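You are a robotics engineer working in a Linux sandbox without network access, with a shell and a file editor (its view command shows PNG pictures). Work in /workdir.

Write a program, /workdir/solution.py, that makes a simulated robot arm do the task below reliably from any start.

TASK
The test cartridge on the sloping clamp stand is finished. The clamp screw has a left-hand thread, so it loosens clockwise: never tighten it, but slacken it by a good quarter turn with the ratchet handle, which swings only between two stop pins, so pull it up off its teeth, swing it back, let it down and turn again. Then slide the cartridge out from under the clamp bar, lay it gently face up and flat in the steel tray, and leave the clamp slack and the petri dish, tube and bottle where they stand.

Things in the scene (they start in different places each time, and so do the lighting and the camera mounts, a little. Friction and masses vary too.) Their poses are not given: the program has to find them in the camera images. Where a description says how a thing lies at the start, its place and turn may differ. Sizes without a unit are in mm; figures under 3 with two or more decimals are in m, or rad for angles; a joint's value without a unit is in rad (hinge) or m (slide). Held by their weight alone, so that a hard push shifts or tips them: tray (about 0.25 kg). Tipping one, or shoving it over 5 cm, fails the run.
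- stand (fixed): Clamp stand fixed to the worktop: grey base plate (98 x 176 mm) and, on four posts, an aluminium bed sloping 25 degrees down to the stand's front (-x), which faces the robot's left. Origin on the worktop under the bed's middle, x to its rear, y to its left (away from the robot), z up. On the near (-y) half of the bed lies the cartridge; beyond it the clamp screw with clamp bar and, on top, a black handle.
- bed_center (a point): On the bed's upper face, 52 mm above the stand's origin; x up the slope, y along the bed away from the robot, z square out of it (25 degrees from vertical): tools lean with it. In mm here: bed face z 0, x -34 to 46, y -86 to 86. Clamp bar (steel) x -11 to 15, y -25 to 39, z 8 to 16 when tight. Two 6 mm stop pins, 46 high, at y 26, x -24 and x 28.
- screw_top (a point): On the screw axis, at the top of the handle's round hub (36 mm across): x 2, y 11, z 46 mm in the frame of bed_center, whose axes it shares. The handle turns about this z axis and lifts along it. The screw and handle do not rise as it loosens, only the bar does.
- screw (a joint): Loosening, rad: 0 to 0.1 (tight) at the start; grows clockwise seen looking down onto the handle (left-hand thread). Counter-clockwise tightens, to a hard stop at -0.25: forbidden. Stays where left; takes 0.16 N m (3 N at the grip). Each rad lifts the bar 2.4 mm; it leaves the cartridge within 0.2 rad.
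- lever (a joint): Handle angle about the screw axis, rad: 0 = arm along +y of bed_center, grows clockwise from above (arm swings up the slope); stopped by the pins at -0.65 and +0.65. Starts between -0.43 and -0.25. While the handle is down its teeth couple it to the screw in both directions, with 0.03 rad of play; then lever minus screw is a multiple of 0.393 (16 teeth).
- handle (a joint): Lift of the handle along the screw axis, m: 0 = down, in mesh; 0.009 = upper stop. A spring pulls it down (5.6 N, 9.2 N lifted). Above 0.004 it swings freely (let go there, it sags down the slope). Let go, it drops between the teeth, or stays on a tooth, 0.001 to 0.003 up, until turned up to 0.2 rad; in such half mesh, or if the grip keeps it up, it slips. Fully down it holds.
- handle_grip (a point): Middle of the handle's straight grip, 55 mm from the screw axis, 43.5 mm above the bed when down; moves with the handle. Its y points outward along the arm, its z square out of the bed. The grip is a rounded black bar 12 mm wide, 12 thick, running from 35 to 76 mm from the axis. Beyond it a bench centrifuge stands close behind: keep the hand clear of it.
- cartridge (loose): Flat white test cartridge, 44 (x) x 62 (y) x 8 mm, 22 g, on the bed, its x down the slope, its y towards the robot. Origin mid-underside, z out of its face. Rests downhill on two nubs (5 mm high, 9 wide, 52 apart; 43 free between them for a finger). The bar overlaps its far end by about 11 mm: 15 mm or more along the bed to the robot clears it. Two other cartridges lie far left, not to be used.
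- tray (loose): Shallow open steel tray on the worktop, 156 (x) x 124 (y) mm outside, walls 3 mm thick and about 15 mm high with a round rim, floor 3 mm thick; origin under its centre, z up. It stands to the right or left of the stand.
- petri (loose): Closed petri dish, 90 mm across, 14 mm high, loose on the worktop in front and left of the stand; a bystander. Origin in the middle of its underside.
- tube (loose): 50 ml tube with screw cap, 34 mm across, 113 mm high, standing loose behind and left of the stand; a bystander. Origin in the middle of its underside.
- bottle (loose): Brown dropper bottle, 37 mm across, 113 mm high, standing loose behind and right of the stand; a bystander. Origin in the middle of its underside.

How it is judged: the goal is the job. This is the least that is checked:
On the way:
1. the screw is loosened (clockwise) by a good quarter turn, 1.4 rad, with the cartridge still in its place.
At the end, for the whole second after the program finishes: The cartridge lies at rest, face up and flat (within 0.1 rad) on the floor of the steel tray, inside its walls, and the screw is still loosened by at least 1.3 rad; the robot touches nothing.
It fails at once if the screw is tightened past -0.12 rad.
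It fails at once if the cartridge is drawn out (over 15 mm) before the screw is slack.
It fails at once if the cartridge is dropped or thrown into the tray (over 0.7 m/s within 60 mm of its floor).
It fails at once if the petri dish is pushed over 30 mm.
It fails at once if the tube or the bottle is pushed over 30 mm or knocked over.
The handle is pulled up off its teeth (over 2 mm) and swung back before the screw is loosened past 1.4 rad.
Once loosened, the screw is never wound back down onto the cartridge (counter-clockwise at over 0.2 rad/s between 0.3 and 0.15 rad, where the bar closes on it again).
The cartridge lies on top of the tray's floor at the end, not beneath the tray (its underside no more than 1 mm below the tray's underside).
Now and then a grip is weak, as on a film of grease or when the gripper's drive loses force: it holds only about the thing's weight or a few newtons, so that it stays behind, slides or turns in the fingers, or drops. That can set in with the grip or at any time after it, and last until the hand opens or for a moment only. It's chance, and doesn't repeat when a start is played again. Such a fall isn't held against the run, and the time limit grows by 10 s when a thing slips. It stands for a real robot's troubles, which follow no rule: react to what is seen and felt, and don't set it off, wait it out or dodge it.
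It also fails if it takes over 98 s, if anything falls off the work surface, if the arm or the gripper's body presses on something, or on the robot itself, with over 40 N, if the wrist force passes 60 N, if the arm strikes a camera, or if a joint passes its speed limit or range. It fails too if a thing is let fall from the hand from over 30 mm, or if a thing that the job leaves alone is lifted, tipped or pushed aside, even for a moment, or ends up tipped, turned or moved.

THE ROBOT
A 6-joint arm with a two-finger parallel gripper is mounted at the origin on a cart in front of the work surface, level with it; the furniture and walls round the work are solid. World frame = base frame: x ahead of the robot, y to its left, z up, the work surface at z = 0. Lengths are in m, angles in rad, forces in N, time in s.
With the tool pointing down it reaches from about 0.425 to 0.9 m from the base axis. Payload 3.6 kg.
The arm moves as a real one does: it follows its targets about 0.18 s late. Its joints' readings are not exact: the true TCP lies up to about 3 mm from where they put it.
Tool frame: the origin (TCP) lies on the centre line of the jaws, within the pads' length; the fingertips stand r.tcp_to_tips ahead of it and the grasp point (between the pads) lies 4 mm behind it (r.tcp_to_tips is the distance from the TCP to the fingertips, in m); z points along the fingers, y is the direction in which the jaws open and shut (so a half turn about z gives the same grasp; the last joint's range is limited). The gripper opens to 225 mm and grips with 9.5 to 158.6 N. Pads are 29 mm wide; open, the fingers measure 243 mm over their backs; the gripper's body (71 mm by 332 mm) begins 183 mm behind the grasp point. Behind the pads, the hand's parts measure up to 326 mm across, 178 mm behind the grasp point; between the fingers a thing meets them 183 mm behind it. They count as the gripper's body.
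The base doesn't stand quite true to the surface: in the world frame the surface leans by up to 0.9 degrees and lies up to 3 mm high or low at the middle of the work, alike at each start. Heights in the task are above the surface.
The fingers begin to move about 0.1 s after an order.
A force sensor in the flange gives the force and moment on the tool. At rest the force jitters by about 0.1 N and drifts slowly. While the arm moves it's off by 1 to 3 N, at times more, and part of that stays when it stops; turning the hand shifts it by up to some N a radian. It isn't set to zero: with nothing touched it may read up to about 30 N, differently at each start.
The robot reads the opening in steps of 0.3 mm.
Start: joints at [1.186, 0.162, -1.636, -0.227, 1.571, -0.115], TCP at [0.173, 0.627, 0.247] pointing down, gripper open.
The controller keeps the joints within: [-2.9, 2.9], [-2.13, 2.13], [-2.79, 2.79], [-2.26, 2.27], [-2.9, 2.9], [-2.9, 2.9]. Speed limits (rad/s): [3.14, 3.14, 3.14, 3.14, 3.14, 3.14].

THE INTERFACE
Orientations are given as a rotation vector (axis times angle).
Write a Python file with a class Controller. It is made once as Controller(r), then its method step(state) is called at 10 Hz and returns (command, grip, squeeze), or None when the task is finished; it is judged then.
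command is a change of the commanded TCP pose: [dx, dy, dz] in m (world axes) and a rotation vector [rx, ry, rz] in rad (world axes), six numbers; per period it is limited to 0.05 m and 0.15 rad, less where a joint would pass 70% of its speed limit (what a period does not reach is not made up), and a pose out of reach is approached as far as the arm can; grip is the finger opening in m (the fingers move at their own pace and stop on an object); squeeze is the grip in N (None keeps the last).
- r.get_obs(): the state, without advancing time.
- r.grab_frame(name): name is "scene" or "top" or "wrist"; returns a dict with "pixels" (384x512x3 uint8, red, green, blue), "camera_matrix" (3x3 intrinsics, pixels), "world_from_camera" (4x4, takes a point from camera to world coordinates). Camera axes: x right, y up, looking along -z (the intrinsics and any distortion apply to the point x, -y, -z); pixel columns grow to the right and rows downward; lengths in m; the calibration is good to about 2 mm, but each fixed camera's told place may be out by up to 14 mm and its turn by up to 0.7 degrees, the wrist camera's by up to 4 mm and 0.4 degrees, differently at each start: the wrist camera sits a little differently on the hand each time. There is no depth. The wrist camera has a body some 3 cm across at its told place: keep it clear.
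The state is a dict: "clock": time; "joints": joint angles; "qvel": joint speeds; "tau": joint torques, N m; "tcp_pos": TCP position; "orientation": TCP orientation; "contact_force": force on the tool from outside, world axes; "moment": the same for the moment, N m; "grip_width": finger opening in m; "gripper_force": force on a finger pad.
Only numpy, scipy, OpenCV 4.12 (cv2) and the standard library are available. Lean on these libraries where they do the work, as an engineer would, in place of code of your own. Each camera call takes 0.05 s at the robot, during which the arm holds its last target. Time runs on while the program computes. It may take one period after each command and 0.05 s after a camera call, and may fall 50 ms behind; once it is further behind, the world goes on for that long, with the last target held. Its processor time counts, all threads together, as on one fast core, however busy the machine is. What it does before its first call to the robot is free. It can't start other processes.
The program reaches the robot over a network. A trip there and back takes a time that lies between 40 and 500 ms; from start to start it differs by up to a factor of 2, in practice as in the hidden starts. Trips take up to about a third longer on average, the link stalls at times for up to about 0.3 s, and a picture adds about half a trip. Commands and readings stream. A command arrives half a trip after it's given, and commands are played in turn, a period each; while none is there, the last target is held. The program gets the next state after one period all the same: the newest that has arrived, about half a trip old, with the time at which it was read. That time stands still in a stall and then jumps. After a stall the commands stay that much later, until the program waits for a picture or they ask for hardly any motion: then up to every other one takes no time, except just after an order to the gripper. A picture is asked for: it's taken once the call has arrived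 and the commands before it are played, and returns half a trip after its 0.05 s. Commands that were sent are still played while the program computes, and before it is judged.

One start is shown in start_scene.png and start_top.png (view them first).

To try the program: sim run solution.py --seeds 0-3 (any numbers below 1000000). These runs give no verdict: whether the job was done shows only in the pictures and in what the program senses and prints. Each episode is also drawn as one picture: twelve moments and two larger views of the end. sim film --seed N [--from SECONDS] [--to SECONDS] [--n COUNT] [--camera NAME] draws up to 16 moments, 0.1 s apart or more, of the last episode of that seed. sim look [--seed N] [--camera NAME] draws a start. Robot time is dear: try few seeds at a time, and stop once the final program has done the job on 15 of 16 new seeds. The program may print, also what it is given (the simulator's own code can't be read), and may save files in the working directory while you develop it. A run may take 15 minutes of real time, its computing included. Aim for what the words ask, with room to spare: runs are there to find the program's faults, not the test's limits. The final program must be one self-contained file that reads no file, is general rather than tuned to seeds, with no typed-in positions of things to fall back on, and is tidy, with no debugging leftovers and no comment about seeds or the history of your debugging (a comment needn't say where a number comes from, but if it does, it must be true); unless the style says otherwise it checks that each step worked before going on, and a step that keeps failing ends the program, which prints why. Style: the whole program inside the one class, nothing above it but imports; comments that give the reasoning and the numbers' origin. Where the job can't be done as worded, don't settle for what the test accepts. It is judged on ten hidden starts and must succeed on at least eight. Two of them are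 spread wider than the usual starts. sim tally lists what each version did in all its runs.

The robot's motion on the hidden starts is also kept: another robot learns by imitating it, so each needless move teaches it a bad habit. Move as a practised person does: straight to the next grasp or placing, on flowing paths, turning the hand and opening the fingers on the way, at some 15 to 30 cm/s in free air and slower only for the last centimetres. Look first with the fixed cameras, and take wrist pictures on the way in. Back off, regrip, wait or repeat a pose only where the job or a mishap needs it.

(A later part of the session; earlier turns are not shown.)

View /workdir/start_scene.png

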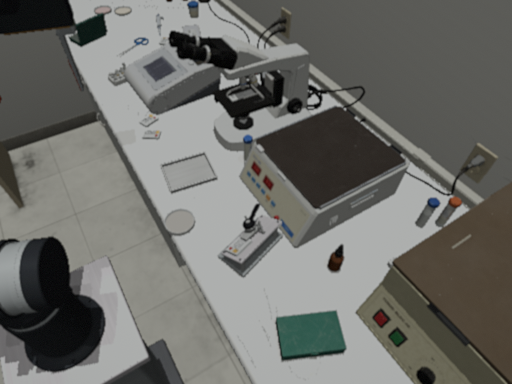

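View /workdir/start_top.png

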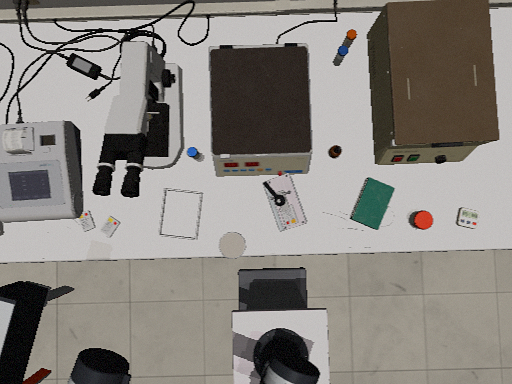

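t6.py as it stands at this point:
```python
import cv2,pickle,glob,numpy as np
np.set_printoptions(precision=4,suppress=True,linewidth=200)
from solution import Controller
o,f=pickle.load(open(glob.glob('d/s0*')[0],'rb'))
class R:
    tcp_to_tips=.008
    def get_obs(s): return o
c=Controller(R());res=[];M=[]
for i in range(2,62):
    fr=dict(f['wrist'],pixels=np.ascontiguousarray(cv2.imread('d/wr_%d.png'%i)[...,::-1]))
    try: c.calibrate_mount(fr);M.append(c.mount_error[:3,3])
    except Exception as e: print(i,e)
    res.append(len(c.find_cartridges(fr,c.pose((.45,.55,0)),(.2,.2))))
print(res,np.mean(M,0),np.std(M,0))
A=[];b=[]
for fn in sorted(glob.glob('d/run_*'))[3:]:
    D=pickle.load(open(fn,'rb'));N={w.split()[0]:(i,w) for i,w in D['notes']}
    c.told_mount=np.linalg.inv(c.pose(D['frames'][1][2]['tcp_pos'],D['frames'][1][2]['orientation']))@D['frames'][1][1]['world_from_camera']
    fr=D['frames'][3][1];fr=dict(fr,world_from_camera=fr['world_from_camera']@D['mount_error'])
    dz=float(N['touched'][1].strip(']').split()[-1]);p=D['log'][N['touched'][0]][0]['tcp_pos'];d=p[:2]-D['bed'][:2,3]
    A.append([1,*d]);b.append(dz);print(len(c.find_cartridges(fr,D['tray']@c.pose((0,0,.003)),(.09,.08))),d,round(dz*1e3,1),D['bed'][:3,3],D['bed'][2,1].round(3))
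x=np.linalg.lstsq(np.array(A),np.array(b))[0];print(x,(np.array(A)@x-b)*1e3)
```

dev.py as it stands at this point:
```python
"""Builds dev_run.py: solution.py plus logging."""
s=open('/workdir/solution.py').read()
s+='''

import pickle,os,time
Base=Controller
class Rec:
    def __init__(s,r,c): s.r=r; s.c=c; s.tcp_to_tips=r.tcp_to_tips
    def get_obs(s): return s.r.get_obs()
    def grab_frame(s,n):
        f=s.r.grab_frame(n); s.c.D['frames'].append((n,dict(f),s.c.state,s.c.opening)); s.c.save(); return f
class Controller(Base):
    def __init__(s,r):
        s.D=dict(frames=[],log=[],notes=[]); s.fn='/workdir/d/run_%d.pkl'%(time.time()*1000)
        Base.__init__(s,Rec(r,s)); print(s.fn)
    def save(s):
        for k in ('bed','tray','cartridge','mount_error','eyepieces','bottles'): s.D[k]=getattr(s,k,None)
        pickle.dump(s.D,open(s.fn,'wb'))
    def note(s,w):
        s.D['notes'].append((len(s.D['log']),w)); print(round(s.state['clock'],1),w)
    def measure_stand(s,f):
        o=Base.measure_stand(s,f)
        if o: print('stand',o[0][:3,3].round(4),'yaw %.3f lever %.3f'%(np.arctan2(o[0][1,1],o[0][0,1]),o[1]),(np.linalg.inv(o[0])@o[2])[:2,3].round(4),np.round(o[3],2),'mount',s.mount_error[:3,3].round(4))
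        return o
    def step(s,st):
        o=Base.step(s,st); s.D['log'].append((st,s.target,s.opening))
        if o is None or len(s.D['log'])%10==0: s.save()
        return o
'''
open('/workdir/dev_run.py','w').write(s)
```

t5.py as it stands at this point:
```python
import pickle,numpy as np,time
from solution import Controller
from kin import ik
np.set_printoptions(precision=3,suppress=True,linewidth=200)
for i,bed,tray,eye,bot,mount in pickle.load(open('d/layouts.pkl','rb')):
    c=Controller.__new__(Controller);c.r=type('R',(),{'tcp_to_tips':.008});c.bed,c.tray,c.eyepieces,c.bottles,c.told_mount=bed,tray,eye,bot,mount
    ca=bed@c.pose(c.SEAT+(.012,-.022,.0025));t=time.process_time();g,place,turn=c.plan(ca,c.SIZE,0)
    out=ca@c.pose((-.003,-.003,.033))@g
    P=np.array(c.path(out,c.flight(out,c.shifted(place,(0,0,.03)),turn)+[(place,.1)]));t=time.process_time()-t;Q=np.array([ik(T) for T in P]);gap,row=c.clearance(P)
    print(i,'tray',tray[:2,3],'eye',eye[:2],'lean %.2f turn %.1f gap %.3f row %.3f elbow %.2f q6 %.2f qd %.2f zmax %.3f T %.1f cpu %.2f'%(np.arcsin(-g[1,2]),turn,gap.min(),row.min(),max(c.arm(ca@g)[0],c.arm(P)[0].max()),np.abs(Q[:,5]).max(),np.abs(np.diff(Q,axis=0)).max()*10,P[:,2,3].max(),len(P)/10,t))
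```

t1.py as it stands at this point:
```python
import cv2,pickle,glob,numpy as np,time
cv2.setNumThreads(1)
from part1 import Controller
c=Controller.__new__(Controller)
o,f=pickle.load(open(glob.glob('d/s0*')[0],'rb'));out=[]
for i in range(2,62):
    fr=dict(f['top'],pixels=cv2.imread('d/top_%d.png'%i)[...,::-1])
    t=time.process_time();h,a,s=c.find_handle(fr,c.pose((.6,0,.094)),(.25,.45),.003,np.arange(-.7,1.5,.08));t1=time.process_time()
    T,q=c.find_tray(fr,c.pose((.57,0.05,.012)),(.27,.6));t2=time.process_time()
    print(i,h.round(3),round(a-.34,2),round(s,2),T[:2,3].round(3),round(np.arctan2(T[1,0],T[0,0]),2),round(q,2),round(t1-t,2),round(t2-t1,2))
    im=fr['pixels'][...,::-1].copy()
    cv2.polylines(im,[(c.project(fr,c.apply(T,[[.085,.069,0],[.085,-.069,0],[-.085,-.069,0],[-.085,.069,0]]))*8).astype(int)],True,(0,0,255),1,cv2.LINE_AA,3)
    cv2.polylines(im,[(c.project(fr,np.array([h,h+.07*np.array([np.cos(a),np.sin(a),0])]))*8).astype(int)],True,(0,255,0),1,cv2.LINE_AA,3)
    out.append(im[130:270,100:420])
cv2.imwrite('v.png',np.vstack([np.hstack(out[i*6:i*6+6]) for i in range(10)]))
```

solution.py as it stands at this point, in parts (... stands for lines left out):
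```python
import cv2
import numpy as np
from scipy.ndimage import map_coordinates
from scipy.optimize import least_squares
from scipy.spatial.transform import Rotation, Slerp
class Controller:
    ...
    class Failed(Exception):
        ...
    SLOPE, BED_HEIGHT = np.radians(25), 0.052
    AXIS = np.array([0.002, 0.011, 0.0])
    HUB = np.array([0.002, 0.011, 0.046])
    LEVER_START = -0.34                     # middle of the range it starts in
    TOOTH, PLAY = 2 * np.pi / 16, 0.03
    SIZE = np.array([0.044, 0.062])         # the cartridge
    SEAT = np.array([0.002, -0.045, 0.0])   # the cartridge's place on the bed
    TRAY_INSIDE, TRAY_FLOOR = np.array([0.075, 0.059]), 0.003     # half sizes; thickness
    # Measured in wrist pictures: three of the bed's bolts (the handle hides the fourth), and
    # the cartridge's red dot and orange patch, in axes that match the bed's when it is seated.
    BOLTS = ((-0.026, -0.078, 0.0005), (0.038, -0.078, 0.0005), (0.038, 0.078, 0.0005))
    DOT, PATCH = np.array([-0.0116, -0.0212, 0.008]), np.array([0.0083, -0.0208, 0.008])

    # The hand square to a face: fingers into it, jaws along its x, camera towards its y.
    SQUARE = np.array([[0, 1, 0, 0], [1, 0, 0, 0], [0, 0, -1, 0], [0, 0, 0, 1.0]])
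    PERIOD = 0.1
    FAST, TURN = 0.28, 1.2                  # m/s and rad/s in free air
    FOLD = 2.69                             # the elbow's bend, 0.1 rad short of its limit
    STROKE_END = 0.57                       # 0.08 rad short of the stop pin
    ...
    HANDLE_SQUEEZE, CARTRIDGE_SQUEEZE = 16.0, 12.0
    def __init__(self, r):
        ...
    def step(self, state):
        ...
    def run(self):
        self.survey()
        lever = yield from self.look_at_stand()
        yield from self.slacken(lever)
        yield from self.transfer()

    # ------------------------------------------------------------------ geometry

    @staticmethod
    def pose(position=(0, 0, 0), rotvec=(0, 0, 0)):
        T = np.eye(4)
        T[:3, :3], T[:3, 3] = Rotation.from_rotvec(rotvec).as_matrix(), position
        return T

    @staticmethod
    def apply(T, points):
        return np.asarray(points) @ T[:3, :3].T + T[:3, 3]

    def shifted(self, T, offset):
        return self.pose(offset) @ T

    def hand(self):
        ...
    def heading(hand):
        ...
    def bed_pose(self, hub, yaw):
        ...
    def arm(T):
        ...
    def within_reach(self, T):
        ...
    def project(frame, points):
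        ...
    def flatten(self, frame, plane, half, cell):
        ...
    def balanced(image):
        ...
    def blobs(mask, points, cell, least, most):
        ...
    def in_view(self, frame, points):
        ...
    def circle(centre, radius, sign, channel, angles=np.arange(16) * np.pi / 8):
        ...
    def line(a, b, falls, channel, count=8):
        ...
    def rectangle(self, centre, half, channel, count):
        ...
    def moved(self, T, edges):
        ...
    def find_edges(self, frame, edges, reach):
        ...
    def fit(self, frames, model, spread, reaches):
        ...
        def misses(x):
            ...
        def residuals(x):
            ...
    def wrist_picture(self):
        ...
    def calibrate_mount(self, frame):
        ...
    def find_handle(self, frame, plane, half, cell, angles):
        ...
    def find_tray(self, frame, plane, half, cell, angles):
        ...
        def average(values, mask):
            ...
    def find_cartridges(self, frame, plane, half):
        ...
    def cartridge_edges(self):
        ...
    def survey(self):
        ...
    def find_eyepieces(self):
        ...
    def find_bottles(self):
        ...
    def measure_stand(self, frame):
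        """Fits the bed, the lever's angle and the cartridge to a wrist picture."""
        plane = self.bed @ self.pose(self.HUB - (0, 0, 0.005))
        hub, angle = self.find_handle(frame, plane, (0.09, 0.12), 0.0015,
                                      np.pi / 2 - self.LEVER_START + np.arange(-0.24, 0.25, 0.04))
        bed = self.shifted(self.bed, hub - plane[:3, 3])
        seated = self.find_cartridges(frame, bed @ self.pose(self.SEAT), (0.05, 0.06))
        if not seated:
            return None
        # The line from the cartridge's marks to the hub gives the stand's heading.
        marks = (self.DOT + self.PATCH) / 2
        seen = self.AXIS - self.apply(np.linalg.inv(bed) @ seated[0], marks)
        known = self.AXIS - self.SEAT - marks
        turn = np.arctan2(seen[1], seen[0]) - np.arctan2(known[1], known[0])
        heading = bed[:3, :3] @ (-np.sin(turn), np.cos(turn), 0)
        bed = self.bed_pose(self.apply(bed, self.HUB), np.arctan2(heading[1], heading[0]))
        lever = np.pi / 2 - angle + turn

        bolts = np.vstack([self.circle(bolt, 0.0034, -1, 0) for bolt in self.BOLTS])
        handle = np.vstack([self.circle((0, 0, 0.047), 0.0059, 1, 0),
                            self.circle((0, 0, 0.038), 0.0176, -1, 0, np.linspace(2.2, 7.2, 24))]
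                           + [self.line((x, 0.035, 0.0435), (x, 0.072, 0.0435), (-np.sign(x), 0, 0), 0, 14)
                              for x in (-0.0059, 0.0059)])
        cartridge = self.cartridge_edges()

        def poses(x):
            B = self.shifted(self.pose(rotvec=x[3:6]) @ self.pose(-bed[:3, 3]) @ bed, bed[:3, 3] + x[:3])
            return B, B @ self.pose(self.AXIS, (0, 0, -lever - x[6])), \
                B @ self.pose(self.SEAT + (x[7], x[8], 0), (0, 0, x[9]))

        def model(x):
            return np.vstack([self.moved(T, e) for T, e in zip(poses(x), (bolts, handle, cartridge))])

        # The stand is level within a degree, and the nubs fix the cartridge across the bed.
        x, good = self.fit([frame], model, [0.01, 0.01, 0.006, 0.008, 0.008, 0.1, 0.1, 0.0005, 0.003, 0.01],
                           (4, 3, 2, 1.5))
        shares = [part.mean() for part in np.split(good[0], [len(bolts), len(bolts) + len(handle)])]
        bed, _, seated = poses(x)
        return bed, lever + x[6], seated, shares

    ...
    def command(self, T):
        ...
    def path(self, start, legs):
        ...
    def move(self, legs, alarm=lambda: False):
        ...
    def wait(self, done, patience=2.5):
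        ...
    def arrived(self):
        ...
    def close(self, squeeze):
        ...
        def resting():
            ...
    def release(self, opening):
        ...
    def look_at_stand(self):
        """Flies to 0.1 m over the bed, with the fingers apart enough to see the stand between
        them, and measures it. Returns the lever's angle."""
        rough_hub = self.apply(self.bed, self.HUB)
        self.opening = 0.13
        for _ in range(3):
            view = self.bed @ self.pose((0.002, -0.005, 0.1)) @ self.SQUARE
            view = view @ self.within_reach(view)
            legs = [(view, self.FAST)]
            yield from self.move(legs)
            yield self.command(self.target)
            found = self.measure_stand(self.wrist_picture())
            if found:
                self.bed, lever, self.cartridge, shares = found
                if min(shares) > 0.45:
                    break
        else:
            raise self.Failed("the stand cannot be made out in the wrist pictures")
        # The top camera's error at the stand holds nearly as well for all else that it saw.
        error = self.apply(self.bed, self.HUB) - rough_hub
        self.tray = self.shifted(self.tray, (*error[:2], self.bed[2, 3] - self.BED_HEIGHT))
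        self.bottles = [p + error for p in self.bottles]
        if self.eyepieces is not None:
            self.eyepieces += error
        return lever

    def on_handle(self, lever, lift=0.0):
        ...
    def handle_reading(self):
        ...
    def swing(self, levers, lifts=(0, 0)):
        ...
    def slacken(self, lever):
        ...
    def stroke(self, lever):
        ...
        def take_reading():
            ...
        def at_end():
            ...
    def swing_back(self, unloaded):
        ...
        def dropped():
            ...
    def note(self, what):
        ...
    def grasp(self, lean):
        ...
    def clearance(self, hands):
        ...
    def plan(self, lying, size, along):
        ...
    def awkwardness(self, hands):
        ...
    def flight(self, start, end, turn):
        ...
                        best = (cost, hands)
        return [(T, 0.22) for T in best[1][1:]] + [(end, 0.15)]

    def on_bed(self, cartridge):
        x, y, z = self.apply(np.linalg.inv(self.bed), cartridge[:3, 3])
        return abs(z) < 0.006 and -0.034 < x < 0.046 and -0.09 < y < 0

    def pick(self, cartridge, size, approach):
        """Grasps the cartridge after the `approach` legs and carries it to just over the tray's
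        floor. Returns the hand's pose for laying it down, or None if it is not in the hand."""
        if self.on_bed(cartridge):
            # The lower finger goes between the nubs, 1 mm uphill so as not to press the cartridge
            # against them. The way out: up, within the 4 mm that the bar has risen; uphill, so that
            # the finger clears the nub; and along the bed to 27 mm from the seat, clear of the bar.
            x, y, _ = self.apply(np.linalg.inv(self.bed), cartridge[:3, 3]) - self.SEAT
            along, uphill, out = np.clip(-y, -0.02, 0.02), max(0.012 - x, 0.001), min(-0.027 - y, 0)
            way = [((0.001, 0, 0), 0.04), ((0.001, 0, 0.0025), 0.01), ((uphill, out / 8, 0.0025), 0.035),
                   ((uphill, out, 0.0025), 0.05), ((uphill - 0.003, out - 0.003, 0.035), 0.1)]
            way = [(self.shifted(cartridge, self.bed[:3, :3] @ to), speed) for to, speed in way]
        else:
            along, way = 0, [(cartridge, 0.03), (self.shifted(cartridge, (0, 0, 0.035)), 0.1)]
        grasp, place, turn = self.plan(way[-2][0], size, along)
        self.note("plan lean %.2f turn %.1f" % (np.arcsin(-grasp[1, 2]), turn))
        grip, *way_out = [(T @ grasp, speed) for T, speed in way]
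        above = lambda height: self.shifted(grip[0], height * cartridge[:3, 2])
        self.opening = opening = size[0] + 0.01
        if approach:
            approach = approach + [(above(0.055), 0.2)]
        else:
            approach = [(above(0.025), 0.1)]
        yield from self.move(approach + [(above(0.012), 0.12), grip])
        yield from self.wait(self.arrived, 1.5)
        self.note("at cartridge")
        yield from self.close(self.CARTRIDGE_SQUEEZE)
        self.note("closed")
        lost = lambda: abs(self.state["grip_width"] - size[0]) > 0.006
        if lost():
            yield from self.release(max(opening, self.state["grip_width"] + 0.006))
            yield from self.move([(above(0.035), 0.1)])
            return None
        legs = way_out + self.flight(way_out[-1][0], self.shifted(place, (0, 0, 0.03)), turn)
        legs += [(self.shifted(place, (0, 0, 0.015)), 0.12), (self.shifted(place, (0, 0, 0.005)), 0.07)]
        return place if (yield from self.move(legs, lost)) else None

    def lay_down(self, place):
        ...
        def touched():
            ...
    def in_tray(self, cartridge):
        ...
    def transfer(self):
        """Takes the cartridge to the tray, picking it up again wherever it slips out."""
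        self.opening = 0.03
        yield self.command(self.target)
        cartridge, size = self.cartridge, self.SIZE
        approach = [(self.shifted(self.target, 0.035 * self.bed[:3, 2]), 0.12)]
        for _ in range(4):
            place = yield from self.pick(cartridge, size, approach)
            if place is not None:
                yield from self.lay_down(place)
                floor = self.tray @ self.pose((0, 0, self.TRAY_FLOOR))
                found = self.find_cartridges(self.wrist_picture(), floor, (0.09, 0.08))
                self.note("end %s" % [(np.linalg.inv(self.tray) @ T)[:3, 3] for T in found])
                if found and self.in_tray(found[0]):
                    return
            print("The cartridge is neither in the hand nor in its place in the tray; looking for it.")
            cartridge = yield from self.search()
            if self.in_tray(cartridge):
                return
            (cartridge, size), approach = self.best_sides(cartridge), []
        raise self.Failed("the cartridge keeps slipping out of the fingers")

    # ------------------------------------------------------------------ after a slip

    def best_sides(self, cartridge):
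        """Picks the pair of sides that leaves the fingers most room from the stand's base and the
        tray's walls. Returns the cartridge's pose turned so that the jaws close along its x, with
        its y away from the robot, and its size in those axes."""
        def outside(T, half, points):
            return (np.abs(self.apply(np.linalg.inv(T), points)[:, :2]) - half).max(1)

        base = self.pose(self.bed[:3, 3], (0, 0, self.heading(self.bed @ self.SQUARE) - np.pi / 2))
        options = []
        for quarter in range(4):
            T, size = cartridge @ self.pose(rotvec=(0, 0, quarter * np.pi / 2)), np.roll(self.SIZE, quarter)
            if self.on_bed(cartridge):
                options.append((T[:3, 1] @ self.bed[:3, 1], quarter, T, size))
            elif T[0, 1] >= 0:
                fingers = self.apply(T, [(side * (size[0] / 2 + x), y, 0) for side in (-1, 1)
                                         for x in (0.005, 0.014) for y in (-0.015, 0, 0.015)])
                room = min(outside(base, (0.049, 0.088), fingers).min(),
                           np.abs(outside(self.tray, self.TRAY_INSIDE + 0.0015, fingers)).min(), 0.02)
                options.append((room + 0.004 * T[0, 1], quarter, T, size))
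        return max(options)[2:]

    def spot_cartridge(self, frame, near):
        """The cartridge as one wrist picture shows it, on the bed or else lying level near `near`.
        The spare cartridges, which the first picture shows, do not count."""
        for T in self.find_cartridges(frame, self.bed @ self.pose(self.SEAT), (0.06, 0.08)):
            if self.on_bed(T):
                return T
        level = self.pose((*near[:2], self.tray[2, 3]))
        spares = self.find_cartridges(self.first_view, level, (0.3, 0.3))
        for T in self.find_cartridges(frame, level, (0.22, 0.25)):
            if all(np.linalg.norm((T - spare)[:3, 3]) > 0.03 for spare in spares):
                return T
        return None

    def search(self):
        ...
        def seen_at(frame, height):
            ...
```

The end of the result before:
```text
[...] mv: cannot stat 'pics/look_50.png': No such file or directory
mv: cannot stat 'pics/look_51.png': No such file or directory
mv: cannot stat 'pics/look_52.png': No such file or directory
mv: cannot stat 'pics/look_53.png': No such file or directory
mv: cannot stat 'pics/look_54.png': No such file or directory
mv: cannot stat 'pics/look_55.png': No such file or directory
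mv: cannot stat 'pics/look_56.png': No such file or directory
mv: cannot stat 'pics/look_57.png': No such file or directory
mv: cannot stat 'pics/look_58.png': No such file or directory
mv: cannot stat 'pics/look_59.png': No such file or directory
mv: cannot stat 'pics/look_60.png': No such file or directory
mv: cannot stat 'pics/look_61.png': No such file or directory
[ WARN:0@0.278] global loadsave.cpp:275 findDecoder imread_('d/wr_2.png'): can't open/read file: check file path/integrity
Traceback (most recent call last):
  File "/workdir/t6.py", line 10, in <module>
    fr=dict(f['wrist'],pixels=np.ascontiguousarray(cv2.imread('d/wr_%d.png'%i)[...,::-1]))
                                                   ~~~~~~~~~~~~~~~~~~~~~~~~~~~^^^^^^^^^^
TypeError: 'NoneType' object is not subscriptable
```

```bash
cd /workdir; cat > t6.py <<'E'
import cv2,pickle,glob,numpy as np
np.set_printoptions(precision=4,suppress=True,linewidth=200)
from solution import Controller
A=[];b=[]
for fn in sorted(glob.glob('d/run_*'))[3:]:
    D=pickle.load(open(fn,'rb'));N={w.split()[0]:(i,w) for i,w in D['notes']}
    if 'touched' not in N: continue
    out=[]
    for gain in (1,.55,1.35):
      fs=[dict(f[1],pixels=np.clip(f[1]['pixels']*float(gain),0,255).astype('u1')) for f in D['frames']]
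      class R:
        tcp_to_tips=.008;k=-1
        def get_obs(s): return D['frames'][0][2]
        def grab_frame(s,n): s.k+=1;return fs[s.k]
      try:
        c=Controller(R());c.survey();c.opening=.13;m=c.measure_stand(c.wrist_picture());c.opening=.054
        n=len(c.find_cartridges(c.wrist_picture(),D['tray']@c.pose((0,0,.003)),(.09,.08)))
        out.append('%s %.2f %d %d'%(((m[0]-D['bed'])[:3,3]*1e3).round(1),min(m[3]),n,len(c.find_cartridges(c.first_view,c.pose((.45,.55,0)),(.2,.2)))))
      except Exception as e: out.append(repr(e))
    dz=float(N['touched'][1].strip(']').split()[-1]);p=D['log'][N['touched'][0]][0]['tcp_pos'];d=p[:2]-D['bed'][:2,3]
    A.append([1,*d]);b.append(dz);print(out,D['bed'][2,1].round(3))
x=np.linalg.lstsq(np.array(A),np.array(b))[0];print(x,(np.array(A)@x-b)*1e3)
E
python3 t6.py
```

```text
['[0. 0. 0.] 0.99 1 2', '[-0.  0.  0.] 0.99 1 2', '[-0.  -0.6 -1. ] 0.96 1 2'] -0.022
['[ 0. -0. -0.] 0.94 1 2', '[-0. -0.  0.] 0.94 1 2', '[ 0.3  0.  -0.6] 0.98 1 2'] -0.017
['[ 0. -0. -0.] 1.00 1 2', '[0. 0. 0.] 1.00 1 2', '[ 0.2 -0.1 -0.3] 1.00 1 2'] -0.018
['[0. 0. 0.] 1.00 1 2', '[0. 0. 0.] 1.00 1 2', '[-0.1 -0.3 -0.8] 0.98 1 2'] -0.019
['[ 0. -0. -0.] 0.99 1 2', '[0. 0. 0.] 0.99 1 2', '[-0.1 -0.6 -1.2] 0.92 1 2'] -0.021
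['[0. 0. 0.] 0.99 1 2', '[ 0.  0. -0.] 0.99 1 2', '[ 0.2 -0.8 -1.5] 0.75 1 2'] -0.02
['[0. 0. 0.] 1.00 1 2', '[-0. -0.  0.] 1.00 1 2', '[ 0.  -0.7 -1.1] 0.98 1 2'] -0.022
['[0. 0. 0.] 1.00 1 2', '[-0.  0.  0.] 1.00 1 2', '[-0.1 -0.4 -0.9] 0.94 1 2'] -0.022
['[-0.  0.  0.] 1.00 1 2', '[ 0.  0. -0.] 1.00 1 2', '[-0.  -1.  -1.8] 0.81 1 2'] -0.021
['[0. 0. 0.] 1.00 1 2', '[-0. -0. -0.] 1.00 1 2', '[-0.  -0.7 -1.1] 0.92 1 2'] -0.02
['[ 0.  0. -0.] 0.99 1 2', '[-0.  0.  0.] 0.99 1 2', '[-0.3 -0.4 -0.9] 0.98 1 2'] -0.02
['[-0. -0. -0.] 0.99 1 2', '[ 0.3  0.1 -0. ] 0.99 1 2', '[-0.1 -0.7 -1.4] 0.96 1 2'] -0.019
['[-0. -0. -0.] 1.00 1 2', '[ 0.  0. -0.] 1.00 1 2', '[-0.3 -0.9 -1.6] 0.88 1 2'] -0.022
['[-0. -0. -0.] 1.00 1 2', '[0. 0. 0.] 1.00 1 2', '[-0.  -0.6 -0.9] 1.00 1 2'] -0.023
[ 0.0006 -0.016   0.0012] [ 0.0139 -0.2921  0.4628  0.0611 -0.1046 -0.0637  1.4194 -0.2172 -0.4534 -0.3491  0.2112 -0.0161 -0.2024 -0.4699]
```

```bash
cd /workdir; python3 - <<'E'
s=open('solution.py').read()
def rep(a,b):
    global s
    assert a in s,a
    s=s.replace(a,b)
rep("    # Measured in wrist pictures","    # The worktop's rise per m along x and y, the same at each start; measured by touching down.\n    WORKTOP_LEAN = np.array([-0.016, 0.001])\n    # Measured in wrist pictures")
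rep('''    @staticmethod
    def arm(T):''','''    def worktop(self, point):
        """The worktop's height under a point, reckoned from the stand."""
        return self.bed[2, 3] - self.BED_HEIGHT + self.WORKTOP_LEAN @ (point[:2] - self.bed[:2, 3])

    @staticmethod
    def arm(T):''')
rep("(*error[:2], self.bed[2, 3] - self.BED_HEIGHT))","(*error[:2], self.worktop(self.tray[:3, 3])))")
rep("        level = self.pose((*near[:2], self.tray[2, 3]))","        level = self.pose((*near[:2], self.worktop(near)))")
rep('''for spare in spares):
                return T''','''for spare in spares):
                return self.shifted(T, (0, 0, self.worktop(T[:3, 3]) - T[2, 3]))''')
rep("(self.shifted(place, (0, 0, 0.005)), 0.07)","(self.shifted(place, (0, 0, 0.004)), 0.07)")
open('solution.py','w').write(s)
E
cat > inj.py <<'E'
import sys,subprocess
subprocess.run(['python3','dev.py'])
name,key,nth,delay,opening,dur=sys.argv[1:7]
s=open('dev_run.py').read()+'''
Logged=Controller
class Controller(Logged):
    left=0
    def step(s,st):
        hits=[i for i,w in s.D['notes'] if w.startswith(%r)]
        if len(hits)>=%s and len(s.D['log'])==hits[%s-1]+%s: s.left=%s; print(round(st['clock'],1),'INJECT')
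        o=Logged.step(s,st)
        if o and s.left>0:
            s.left=s.left-1 if o[1]==0 else 0
            if o[1]==0: return o[0],%s,o[2]
        return o
'''%(key,nth,nth,delay,dur,opening)
open('inj_%s.py'%name,'w').write(s)
E
python3 inj.py A closed 2 26 0.047 2; python3 inj.py B closed 2 22 0.047 2; python3 inj.py C closed 2 7 0.046 9; python3 inj.py D lifted 1 4 0.0135 40
sim run inj_A.py --seeds 10 >d/oA & sim run inj_B.py --seeds 7 >d/oB & sim run inj_C.py --seeds 12 >d/oC & sim run inj_D.py --seeds 9 > d/oD; wait; cat d/o[ABCD]
```

```text
seed 10: ran (43.05 s, 1.0 s of it while the program computed)
  peaks (forces smoothed over 0.04 s; joint_speed as a share of its limit): {'wrist_N': 23.56, 'joint_speed': 0.44}
  printed:
    /workdir/d/run_1799221683701.pkl
    stand [ 0.5188 -0.0357  0.0535] yaw 0.048 lever -0.378 [ 0.0028 -0.0463] [1. 1. 1.] mount [ 0.0024  0.0008 -0.0007]
    5.6 stroke
    8.1 closed
    9.0 lifted 8.0
    10.6 back
    11.1 stroke
    13.2 teeth 3 swung 0.92 caught -0.32 drive 1.5
    13.3 plan lean -0.00 turn -0.2
    15.6 at cartridge
    16.1 closed
    18.7 INJECT
    The cartridge is neither in the hand nor in its place in the tray; looking for it.
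    25.8 found [0.45193838 0.19875031 0.00792809] height 0.0051
    25.8 plan lean -0.00 turn 0.0
    27.1 at cartridge
    28.2 closed
    The cartridge is neither in the hand nor in its place in the tray; looking for it.
    35.3 found [0.43810645 0.19942673 0.00437679] height 0.0013
    35.3 plan lean -0.00 turn 0.0
    36.8 at cartridge
    37.3 closed
    38.8 over tray
    40.2 touched [0.00046101 0.0004937  0.00053566]
    41.7 end [array([0.00186351, 0.00185339, 0.003     ])]
seed 10 drawn, picture: /workdir/pics/film_25_10.png
1 run
seed 7: ran (32.63 s, 0.75 s of it while the program computed)
  peaks (forces smoothed over 0.04 s; joint_speed as a share of its limit): {'wrist_N': 24.56, 'joint_speed': 0.3}
  printed:
    /workdir/d/run_1799221683904.pkl
    stand [ 0.4857 -0.0362  0.0544] yaw -0.417 lever -0.319 [ 0.0028 -0.0432] [1.   0.99 1.  ] mount [ 0.0016 -0.0009 -0.0039]
    5.5 stroke
    7.6 closed
    9.9 lifted 7.8
    11.4 back
    12.0 stroke
    14.2 teeth 3 swung 0.92 caught -0.31 drive 1.5
    14.3 plan lean -0.00 turn 0.0
    16.4 at cartridge
    16.9 closed
    19.0 INJECT
    The cartridge is neither in the hand nor in its place in the tray; looking for it.
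    25.0 found [ 0.46643425 -0.13930534  0.00112483] height -0.0015
    25.0 plan lean -0.00 turn -0.5
    26.4 at cartridge
    26.8 closed
    28.5 over tray
    29.9 touched [ 3.51572541e-04 -6.18269801e-05  3.49097616e-04]
    31.3 end [array([ 0.00054902, -0.00043049,  0.003     ])]
seed 7 drawn, picture: /workdir/pics/film_24_7.png
1 run
seed 12: ran (38.51 s, 0.93 s of it while the program computed)
  peaks (forces smoothed over 0.04 s; joint_speed as a share of its limit): {'wrist_N': 19.78, 'joint_speed': 0.3}
  printed:
    /workdir/d/run_1799221683701.pkl
    stand [0.4856 0.0028 0.0541] yaw 0.295 lever -0.323 [ 0.0028 -0.0458] [0.98 1.   1.  ] mount [ 0.0001 -0.0012 -0.0059]
    5.3 stroke
    7.5 closed
    8.3 lifted 8.2
    9.9 back
    10.4 stroke
    12.3 teeth 3 swung 0.92 caught -0.32 drive 1.3
    12.4 plan lean -0.00 turn 0.0
    14.7 at cartridge
    15.2 closed
    15.9 INJECT
    The cartridge is neither in the hand nor in its place in the tray; looking for it.
    21.9 found [ 0.42908906 -0.01196074  0.06436835] height 0.0091
    21.9 plan lean -0.00 turn 0.0
    23.2 at cartridge
    24.1 closed
    The cartridge is neither in the hand nor in its place in the tray; looking for it.
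    29.2 found [ 0.42755452 -0.0155491   0.05836521] height 0.0024
    29.2 plan lean -0.00 turn 0.2
    30.6 at cartridge
    31.1 closed
    34.4 over tray
    35.7 touched [0.00028235 0.00056999 0.00093268]
    37.1 end [array([0.00055186, 0.00027106, 0.003     ])]
seed 12 drawn, picture: /workdir/pics/film_23_12.png
1 run
seed 9: ran (27.77 s, 0.68 s of it while the program computed)
  peaks (forces smoothed over 0.04 s; joint_speed as a share of its limit): {'wrist_N': 22.47, 'joint_speed': 0.32}
  printed:
    /workdir/d/run_1799221683684.pkl
    stand [ 0.5174 -0.0263  0.054 ] yaw 0.331 lever -0.314 [ 0.0028 -0.0431] [1.   0.99 1.  ] mount [-0.0014 -0.0007 -0.0042]
    5.6 stroke
    7.9 closed
    8.7 lifted 7.8
    9.1 INJECT
    The handle slipped in the fingers; taking hold again.
    10.8 stroke
    12.1 teeth 1 swung 0.08 caught 0.24 drive 1.3
    12.5 closed
    13.3 lifted 8.8
    14.9 back
    15.4 stroke
    17.2 teeth 3 swung 0.92 caught -0.33 drive 1.3
    17.4 plan lean -0.00 turn -0.5
    19.6 at cartridge
    20.0 closed
    23.6 over tray
    25.0 touched [0.00052989 0.00049949 0.00084148]
    26.4 end [array([3.87419257e-05, 2.98052791e-04, 3.00000000e-03])]
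seed 9 drawn, picture: /workdir/pics/film_26_9.png
1 run
```

```bash
cd /workdir; sim film --seed 10 --from 18.5 --to 37 --n 16 --camera wrist; sim film --seed 12 --from 15.5 --to 31.5 --n 16 --camera wrist; sim tally | tail -5
```

```text
picture: /workdir/pics/part_1_10.png
picture: /workdir/pics/part_2_12.png
version 11, inj_D.py: 1 runs, on seeds 9; peak wrist force 22 N, highest fall 0 mm, largest shift of a thing to be left alone 0 mm
version 12, inj_B.py: 1 runs, on seeds 7; peak wrist force 25 N, highest fall 74 mm, largest shift of a thing to be left alone 0 mm
version 13, inj_A.py: 1 runs, on seeds 10; peak wrist force 24 N, highest fall 15 mm, largest shift of a thing to be left alone 52 mm
version 14, inj_C.py: 1 runs, on seeds 12; peak wrist force 20 N, highest fall 0 mm, largest shift of a thing to be left alone 0 mm
The program as it stands hasn't run.
```

View /workdir/pics/part_1_10.png

View /workdir/pics/part_2_12.png

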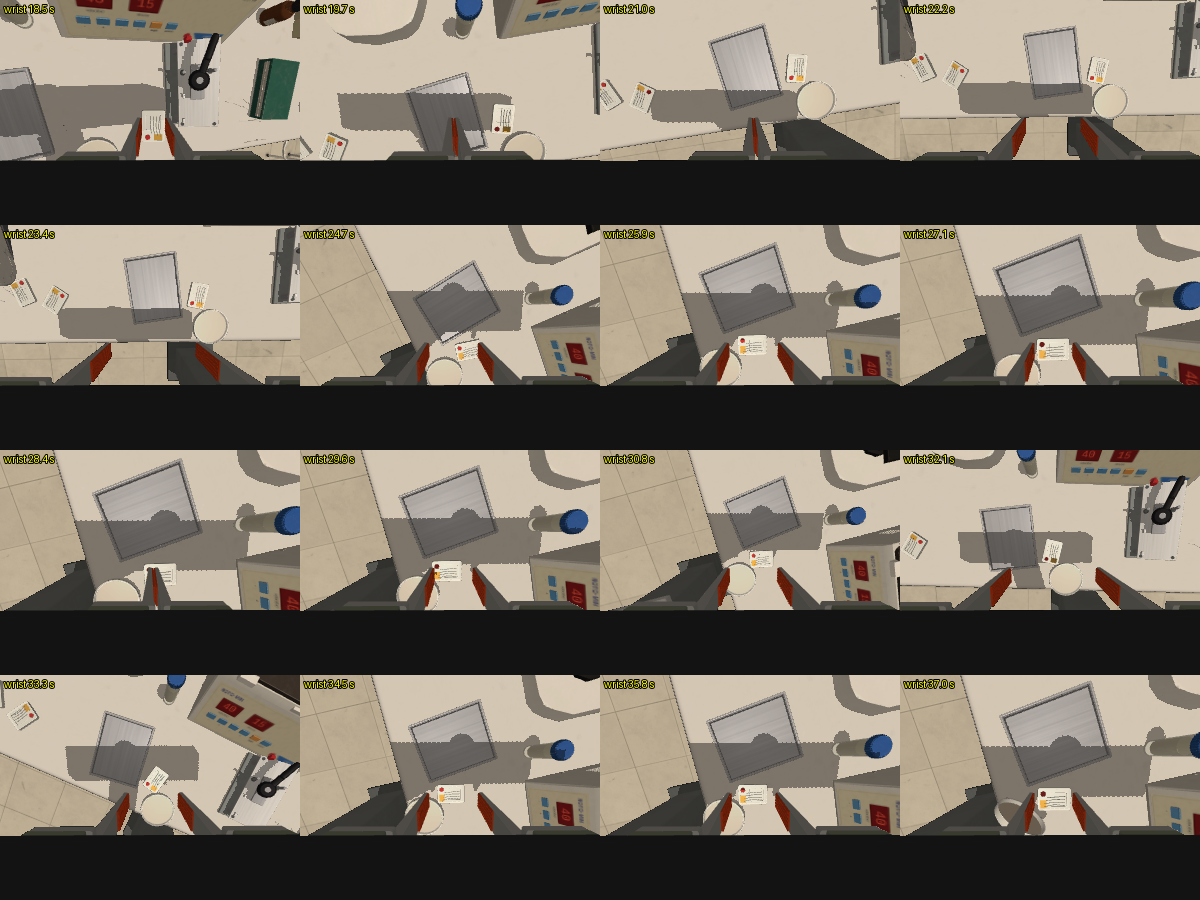

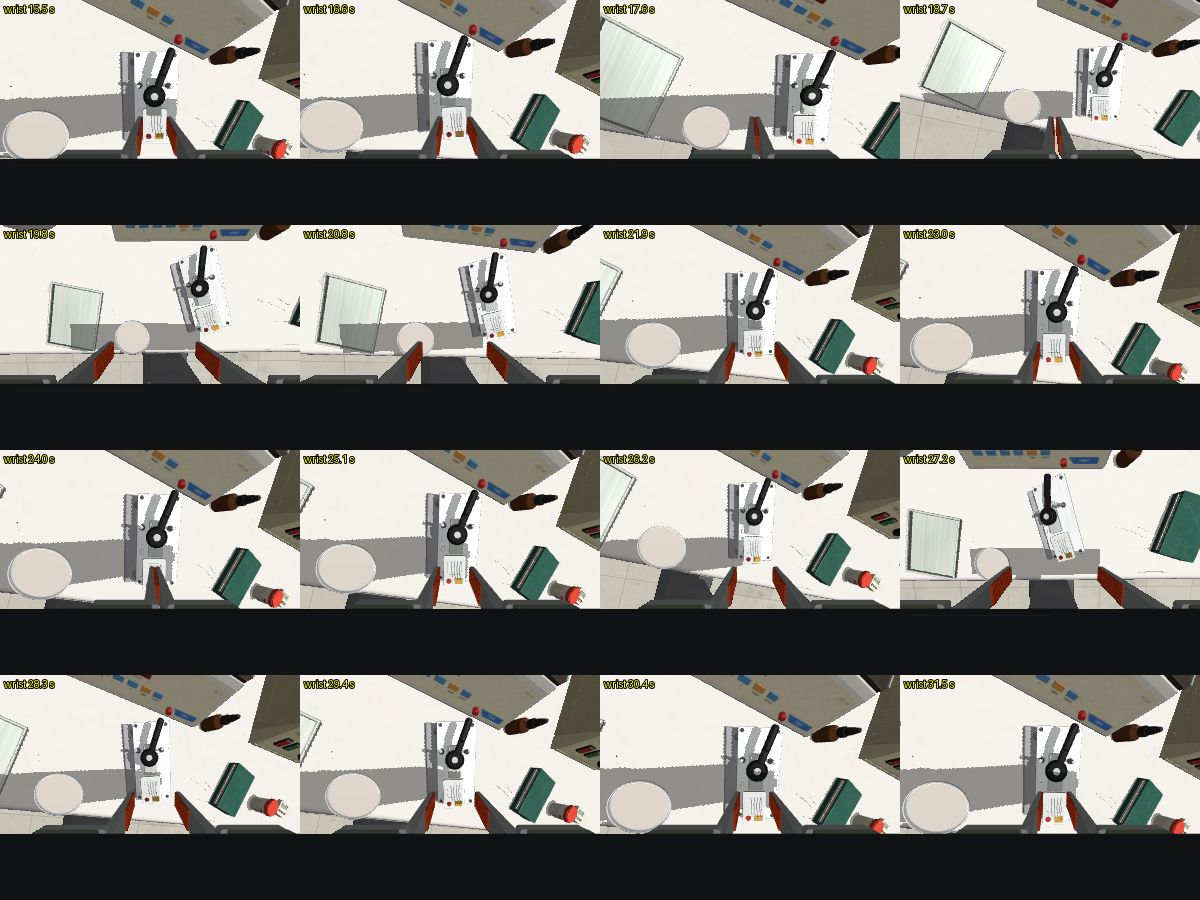

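```bash
cd /workdir; python3 - <<'E'
s=open('solution.py').read()
def cut(a,b,new):
    global s
    i=s.index(a);j=s.index(b,i) if b else len(s);s=s[:i]+new+s[j:]
def rep(a,b):
    global s
    assert a in s,a
    s=s.replace(a,b)
cut('    def best_sides',None,'''    def find_dish(self):
        """The petri dish's centre: where the top picture's edges best follow a 90 mm ring."""
        cell = 0.002
        image, points = self.flatten(self.top, self.pose((*self.bed[:2, 3] + (-0.05, 0.18), 0.012)),
                                     (0.18, 0.22), cell)
        smooth = cv2.GaussianBlur(np.log(image + 10), (0, 0), 1.0)
        gy, gx = np.gradient(smooth, axis=(0, 1))
        # Doubling the angles makes light-to-dark and dark-to-light edges count alike.
        edges = ((gx + 1j * gy) ** 2).sum(2)
        edges /= np.abs(edges) + 1e-4
        x, y = np.meshgrid(*[np.arange(-26, 27) * cell] * 2)
        ring = (np.abs(np.hypot(x, y) - 0.045) < 0.003) * np.exp(2j * np.arctan2(y, x))
        score = cv2.filter2D(edges.real, -1, ring.real) + cv2.filter2D(edges.imag, -1, ring.imag)
        return points[25:-25, 25:-25].reshape(-1, 3)[score[25:-25, 25:-25].argmax()] + self.top_error

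    def choose_hold(self, cartridge):
        """Where to hold the cartridge: across its width, between the nubs, if it is on the bed,
        and elsewhere by the sides that leave the fingers most room from the stand, the tray's
        walls and the dish. Returns its pose, turned so that the jaws close along x and y points
        away from the robot, its size in those axes, and the hold's distance along y."""
        if self.on_bed(cartridge):
            if cartridge[:3, 1] @ self.bed[:3, 1] < 0.9:
                raise self.Failed("the cartridge lies askew on the bed")
            y = self.apply(np.linalg.inv(self.bed), cartridge[:3, 3])[1]
            return cartridge, self.SIZE, np.clip(self.SEAT[1] - y, -0.02, 0.02)

        def outside(T, half, points):
            return (np.abs(self.apply(np.linalg.inv(T), points)[:, :2]) - half).max(1)

        base = self.pose(self.bed[:3, 3], (0, 0, self.heading(self.bed @ self.SQUARE) - np.pi / 2))
        on_dish = cartridge[2, 3] > self.worktop(cartridge[:3, 3]) + 0.01
        options = []
        for quarter in range(4):
            T, size = cartridge @ self.pose(rotvec=(0, 0, quarter * np.pi / 2)), np.roll(self.SIZE, quarter)
            for along in np.linspace(-1, 1, 5) * (size[1] / 2 - 0.008) if T[0, 1] >= 0 else ():
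                fingers = self.apply(T, [(side * (size[0] / 2 + x), along + y, 0) for side in (-1, 1)
                                         for x in (0.001, 0.005, 0.01, 0.014) for y in np.linspace(-0.015, 0.015, 7)])
                room = min(outside(base, (0.049, 0.088), fingers).min(),
                           np.abs(outside(self.tray, self.TRAY_INSIDE + 0.0015, fingers)).min() - 0.002,
                           np.linalg.norm((fingers - self.dish)[:, :2], axis=1).min() - 0.046 + on_dish)
                if room > 0.002:
                    options.append((min(room, 0.012) + 0.003 * T[0, 1] - 0.1 * abs(along), T, size, along))
        if not options:
            raise self.Failed("the fingers have no room beside the cartridge where it fell")
        return max(options, key=lambda option: option[0])[1:]

    def spot_cartridge(self, frame, near):
        """The cartridge as a wrist picture shows it: on the bed, or lying level near `near` on
        the dish or the worktop. The spare cartridges, seen in the first picture, do not count."""
        for T in self.find_cartridges(frame, self.bed @ self.pose(self.SEAT), (0.06, 0.08)):
            if self.on_bed(T):
                return T
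        lid = self.pose((*self.dish[:2], self.worktop(self.dish) + 0.014))
        for T in self.find_cartridges(frame, lid, (0.08, 0.08)):
            if np.linalg.norm((T - lid)[:2, 3]) < 0.045:
                return T
        level = self.pose((*near[:2], self.worktop(near)))
        spares = self.find_cartridges(self.first_view, level, (0.3, 0.3))
        for T in self.find_cartridges(frame, level, (0.22, 0.25)):
            if all(np.linalg.norm((T - spare)[:3, 3]) > 0.03 for spare in spares):
                return self.shifted(T, (0, 0, self.worktop(T[:3, 3]) - T[2, 3]))
        raise self.Failed("the cartridge is not to be seen face up near where it slipped")

    def search(self):
        """Looks for the cartridge from above the spot where it was missed and then, unless it is
        in the tray, from 40 mm over it. Returns its pose."""
        near = self.state["tcp_pos"]
        # High enough to pass over the bottles; far enough back to turn clear of the eyepieces.
        view = self.pose((self.target[0, 3] - 0.03, self.target[1, 3], self.worktop(near) + 0.14),
                         (0, 0, -np.pi / 2)) @ self.SQUARE
        turned = np.array([self.pose(rotvec=(0, 0, a)) for a in np.arange(12) * np.pi / 6]) @ self.SQUARE
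        while self.clearance(self.shifted(turned, view[:3, 3]))[0].min() < 0.02:
            view[0, 3] -= 0.01
        view = view @ self.within_reach(view)
        back = self.shifted(self.target, (view[0, 3] - self.target[0, 3] + 0.03, 0, 0.01))
        raised = self.shifted(self.target, view[:3, 3] - self.target[:3, 3])
        # The hand must unwind the way it came, for the last joint's range.
        base = self.arm(self.target)[1]
        heading = base + (self.heading(self.target) - base + np.pi) % (2 * np.pi) - np.pi
        half_way = self.pose(view[:3, 3], (0, 0, heading / 2 - np.pi / 2)) @ self.SQUARE
        legs = [(back, 0.2), (raised, 0.2), (half_way, 0.2), (view, 0.2)]
        for T in self.path(self.target, legs):
            if T[2, 3] > view[2, 3] - 0.01:
                self.opening = 0.14
            yield self.command(T)
        self.dish = self.find_dish()
        yield from self.wait(lambda: self.state["grip_width"] > 0.13)
        rough = self.spot_cartridge(self.wrist_picture(), near)
        if self.in_tray(rough):
            return rough
        lying, size, along = self.choose_hold(rough)
        over = lying @ self.pose((0, 0, 0.04)) @ self.plan(lying, size, along)[0]
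        self.opening = size[0] + 0.03
        yield from self.move(self.flight(self.target, over, self.heading(over)))
        yield from self.wait(self.arrived, 1.0)
        close_up = self.wrist_picture()
        start = (self.find_cartridges(close_up, rough, (0.06, 0.06)) + [rough])[0]
        placed, marks = lambda x: start @ self.pose((*x[:2], 0), (0, 0, x[2])), self.cartridge_edges()
        x, _ = self.fit([close_up], lambda x: self.moved(placed(x), marks), [0.005, 0.005, 0.1], (3, 1.5))
        self.note("found %s" % placed(x)[:3, 3])
        return placed(x)
''')
rep("            (cartridge, size), approach = self.best_sides(cartridge), []\n","            approach = []\n")
rep("        cartridge, size = self.cartridge, self.SIZE\n","        cartridge = self.cartridge\n")
rep("self.pick(cartridge, size, approach)","self.pick(*self.choose_hold(cartridge), approach)")
rep("def pick(self, cartridge, size, approach)","def pick(self, cartridge, size, along, approach)")
rep("            along, uphill, out = np.clip(-y, -0.02, 0.02), max(","            uphill, out = max(")
rep("            along, way = 0, [(cartridge","            way = [(cartridge")
rep('''The lower finger goes between the nubs, 1 mm uphill so as not to press the cartridge
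            # against them.''','''The hand closes 1 mm uphill, so as not to press the cartridge against
            # the nubs.''')
rep('''        error = self.apply(self.bed, self.HUB) - rough_hub
''','''        error = self.top_error = self.apply(self.bed, self.HUB) - rough_hub
''')
open('solution.py','w').write(s)
E
cat > t7.py <<'E'
import cv2,pickle,glob,numpy as np,time
from solution import Controller
o,f=pickle.load(open(glob.glob('d/s0*')[0],'rb'));out=[]
for i,bed,*_ in pickle.load(open('d/layouts.pkl','rb')):
    c=Controller.__new__(Controller);c.bed=bed;c.top_error=0;c.top=dict(f['top'],pixels=cv2.imread('d/top_%d.png'%i)[...,::-1])
    t=time.process_time();p=c.find_dish();t=time.process_time()-t;im=c.top['pixels'][...,::-1].copy()
    cv2.circle(im,tuple((c.project(c.top,p)*8).astype(int).tolist()),17*8,(0,0,255),1,cv2.LINE_AA,3);out.append(cv2.resize(im[200:280,180:310],None,fx=1.5,fy=1.5))
print(t);cv2.imwrite('v.png',np.vstack([np.hstack(out[i*10:i*10+10]) for i in range(6)]))
E
python3 t7.py
```

View /workdir/v.png

```text
0.009528848999999617
```

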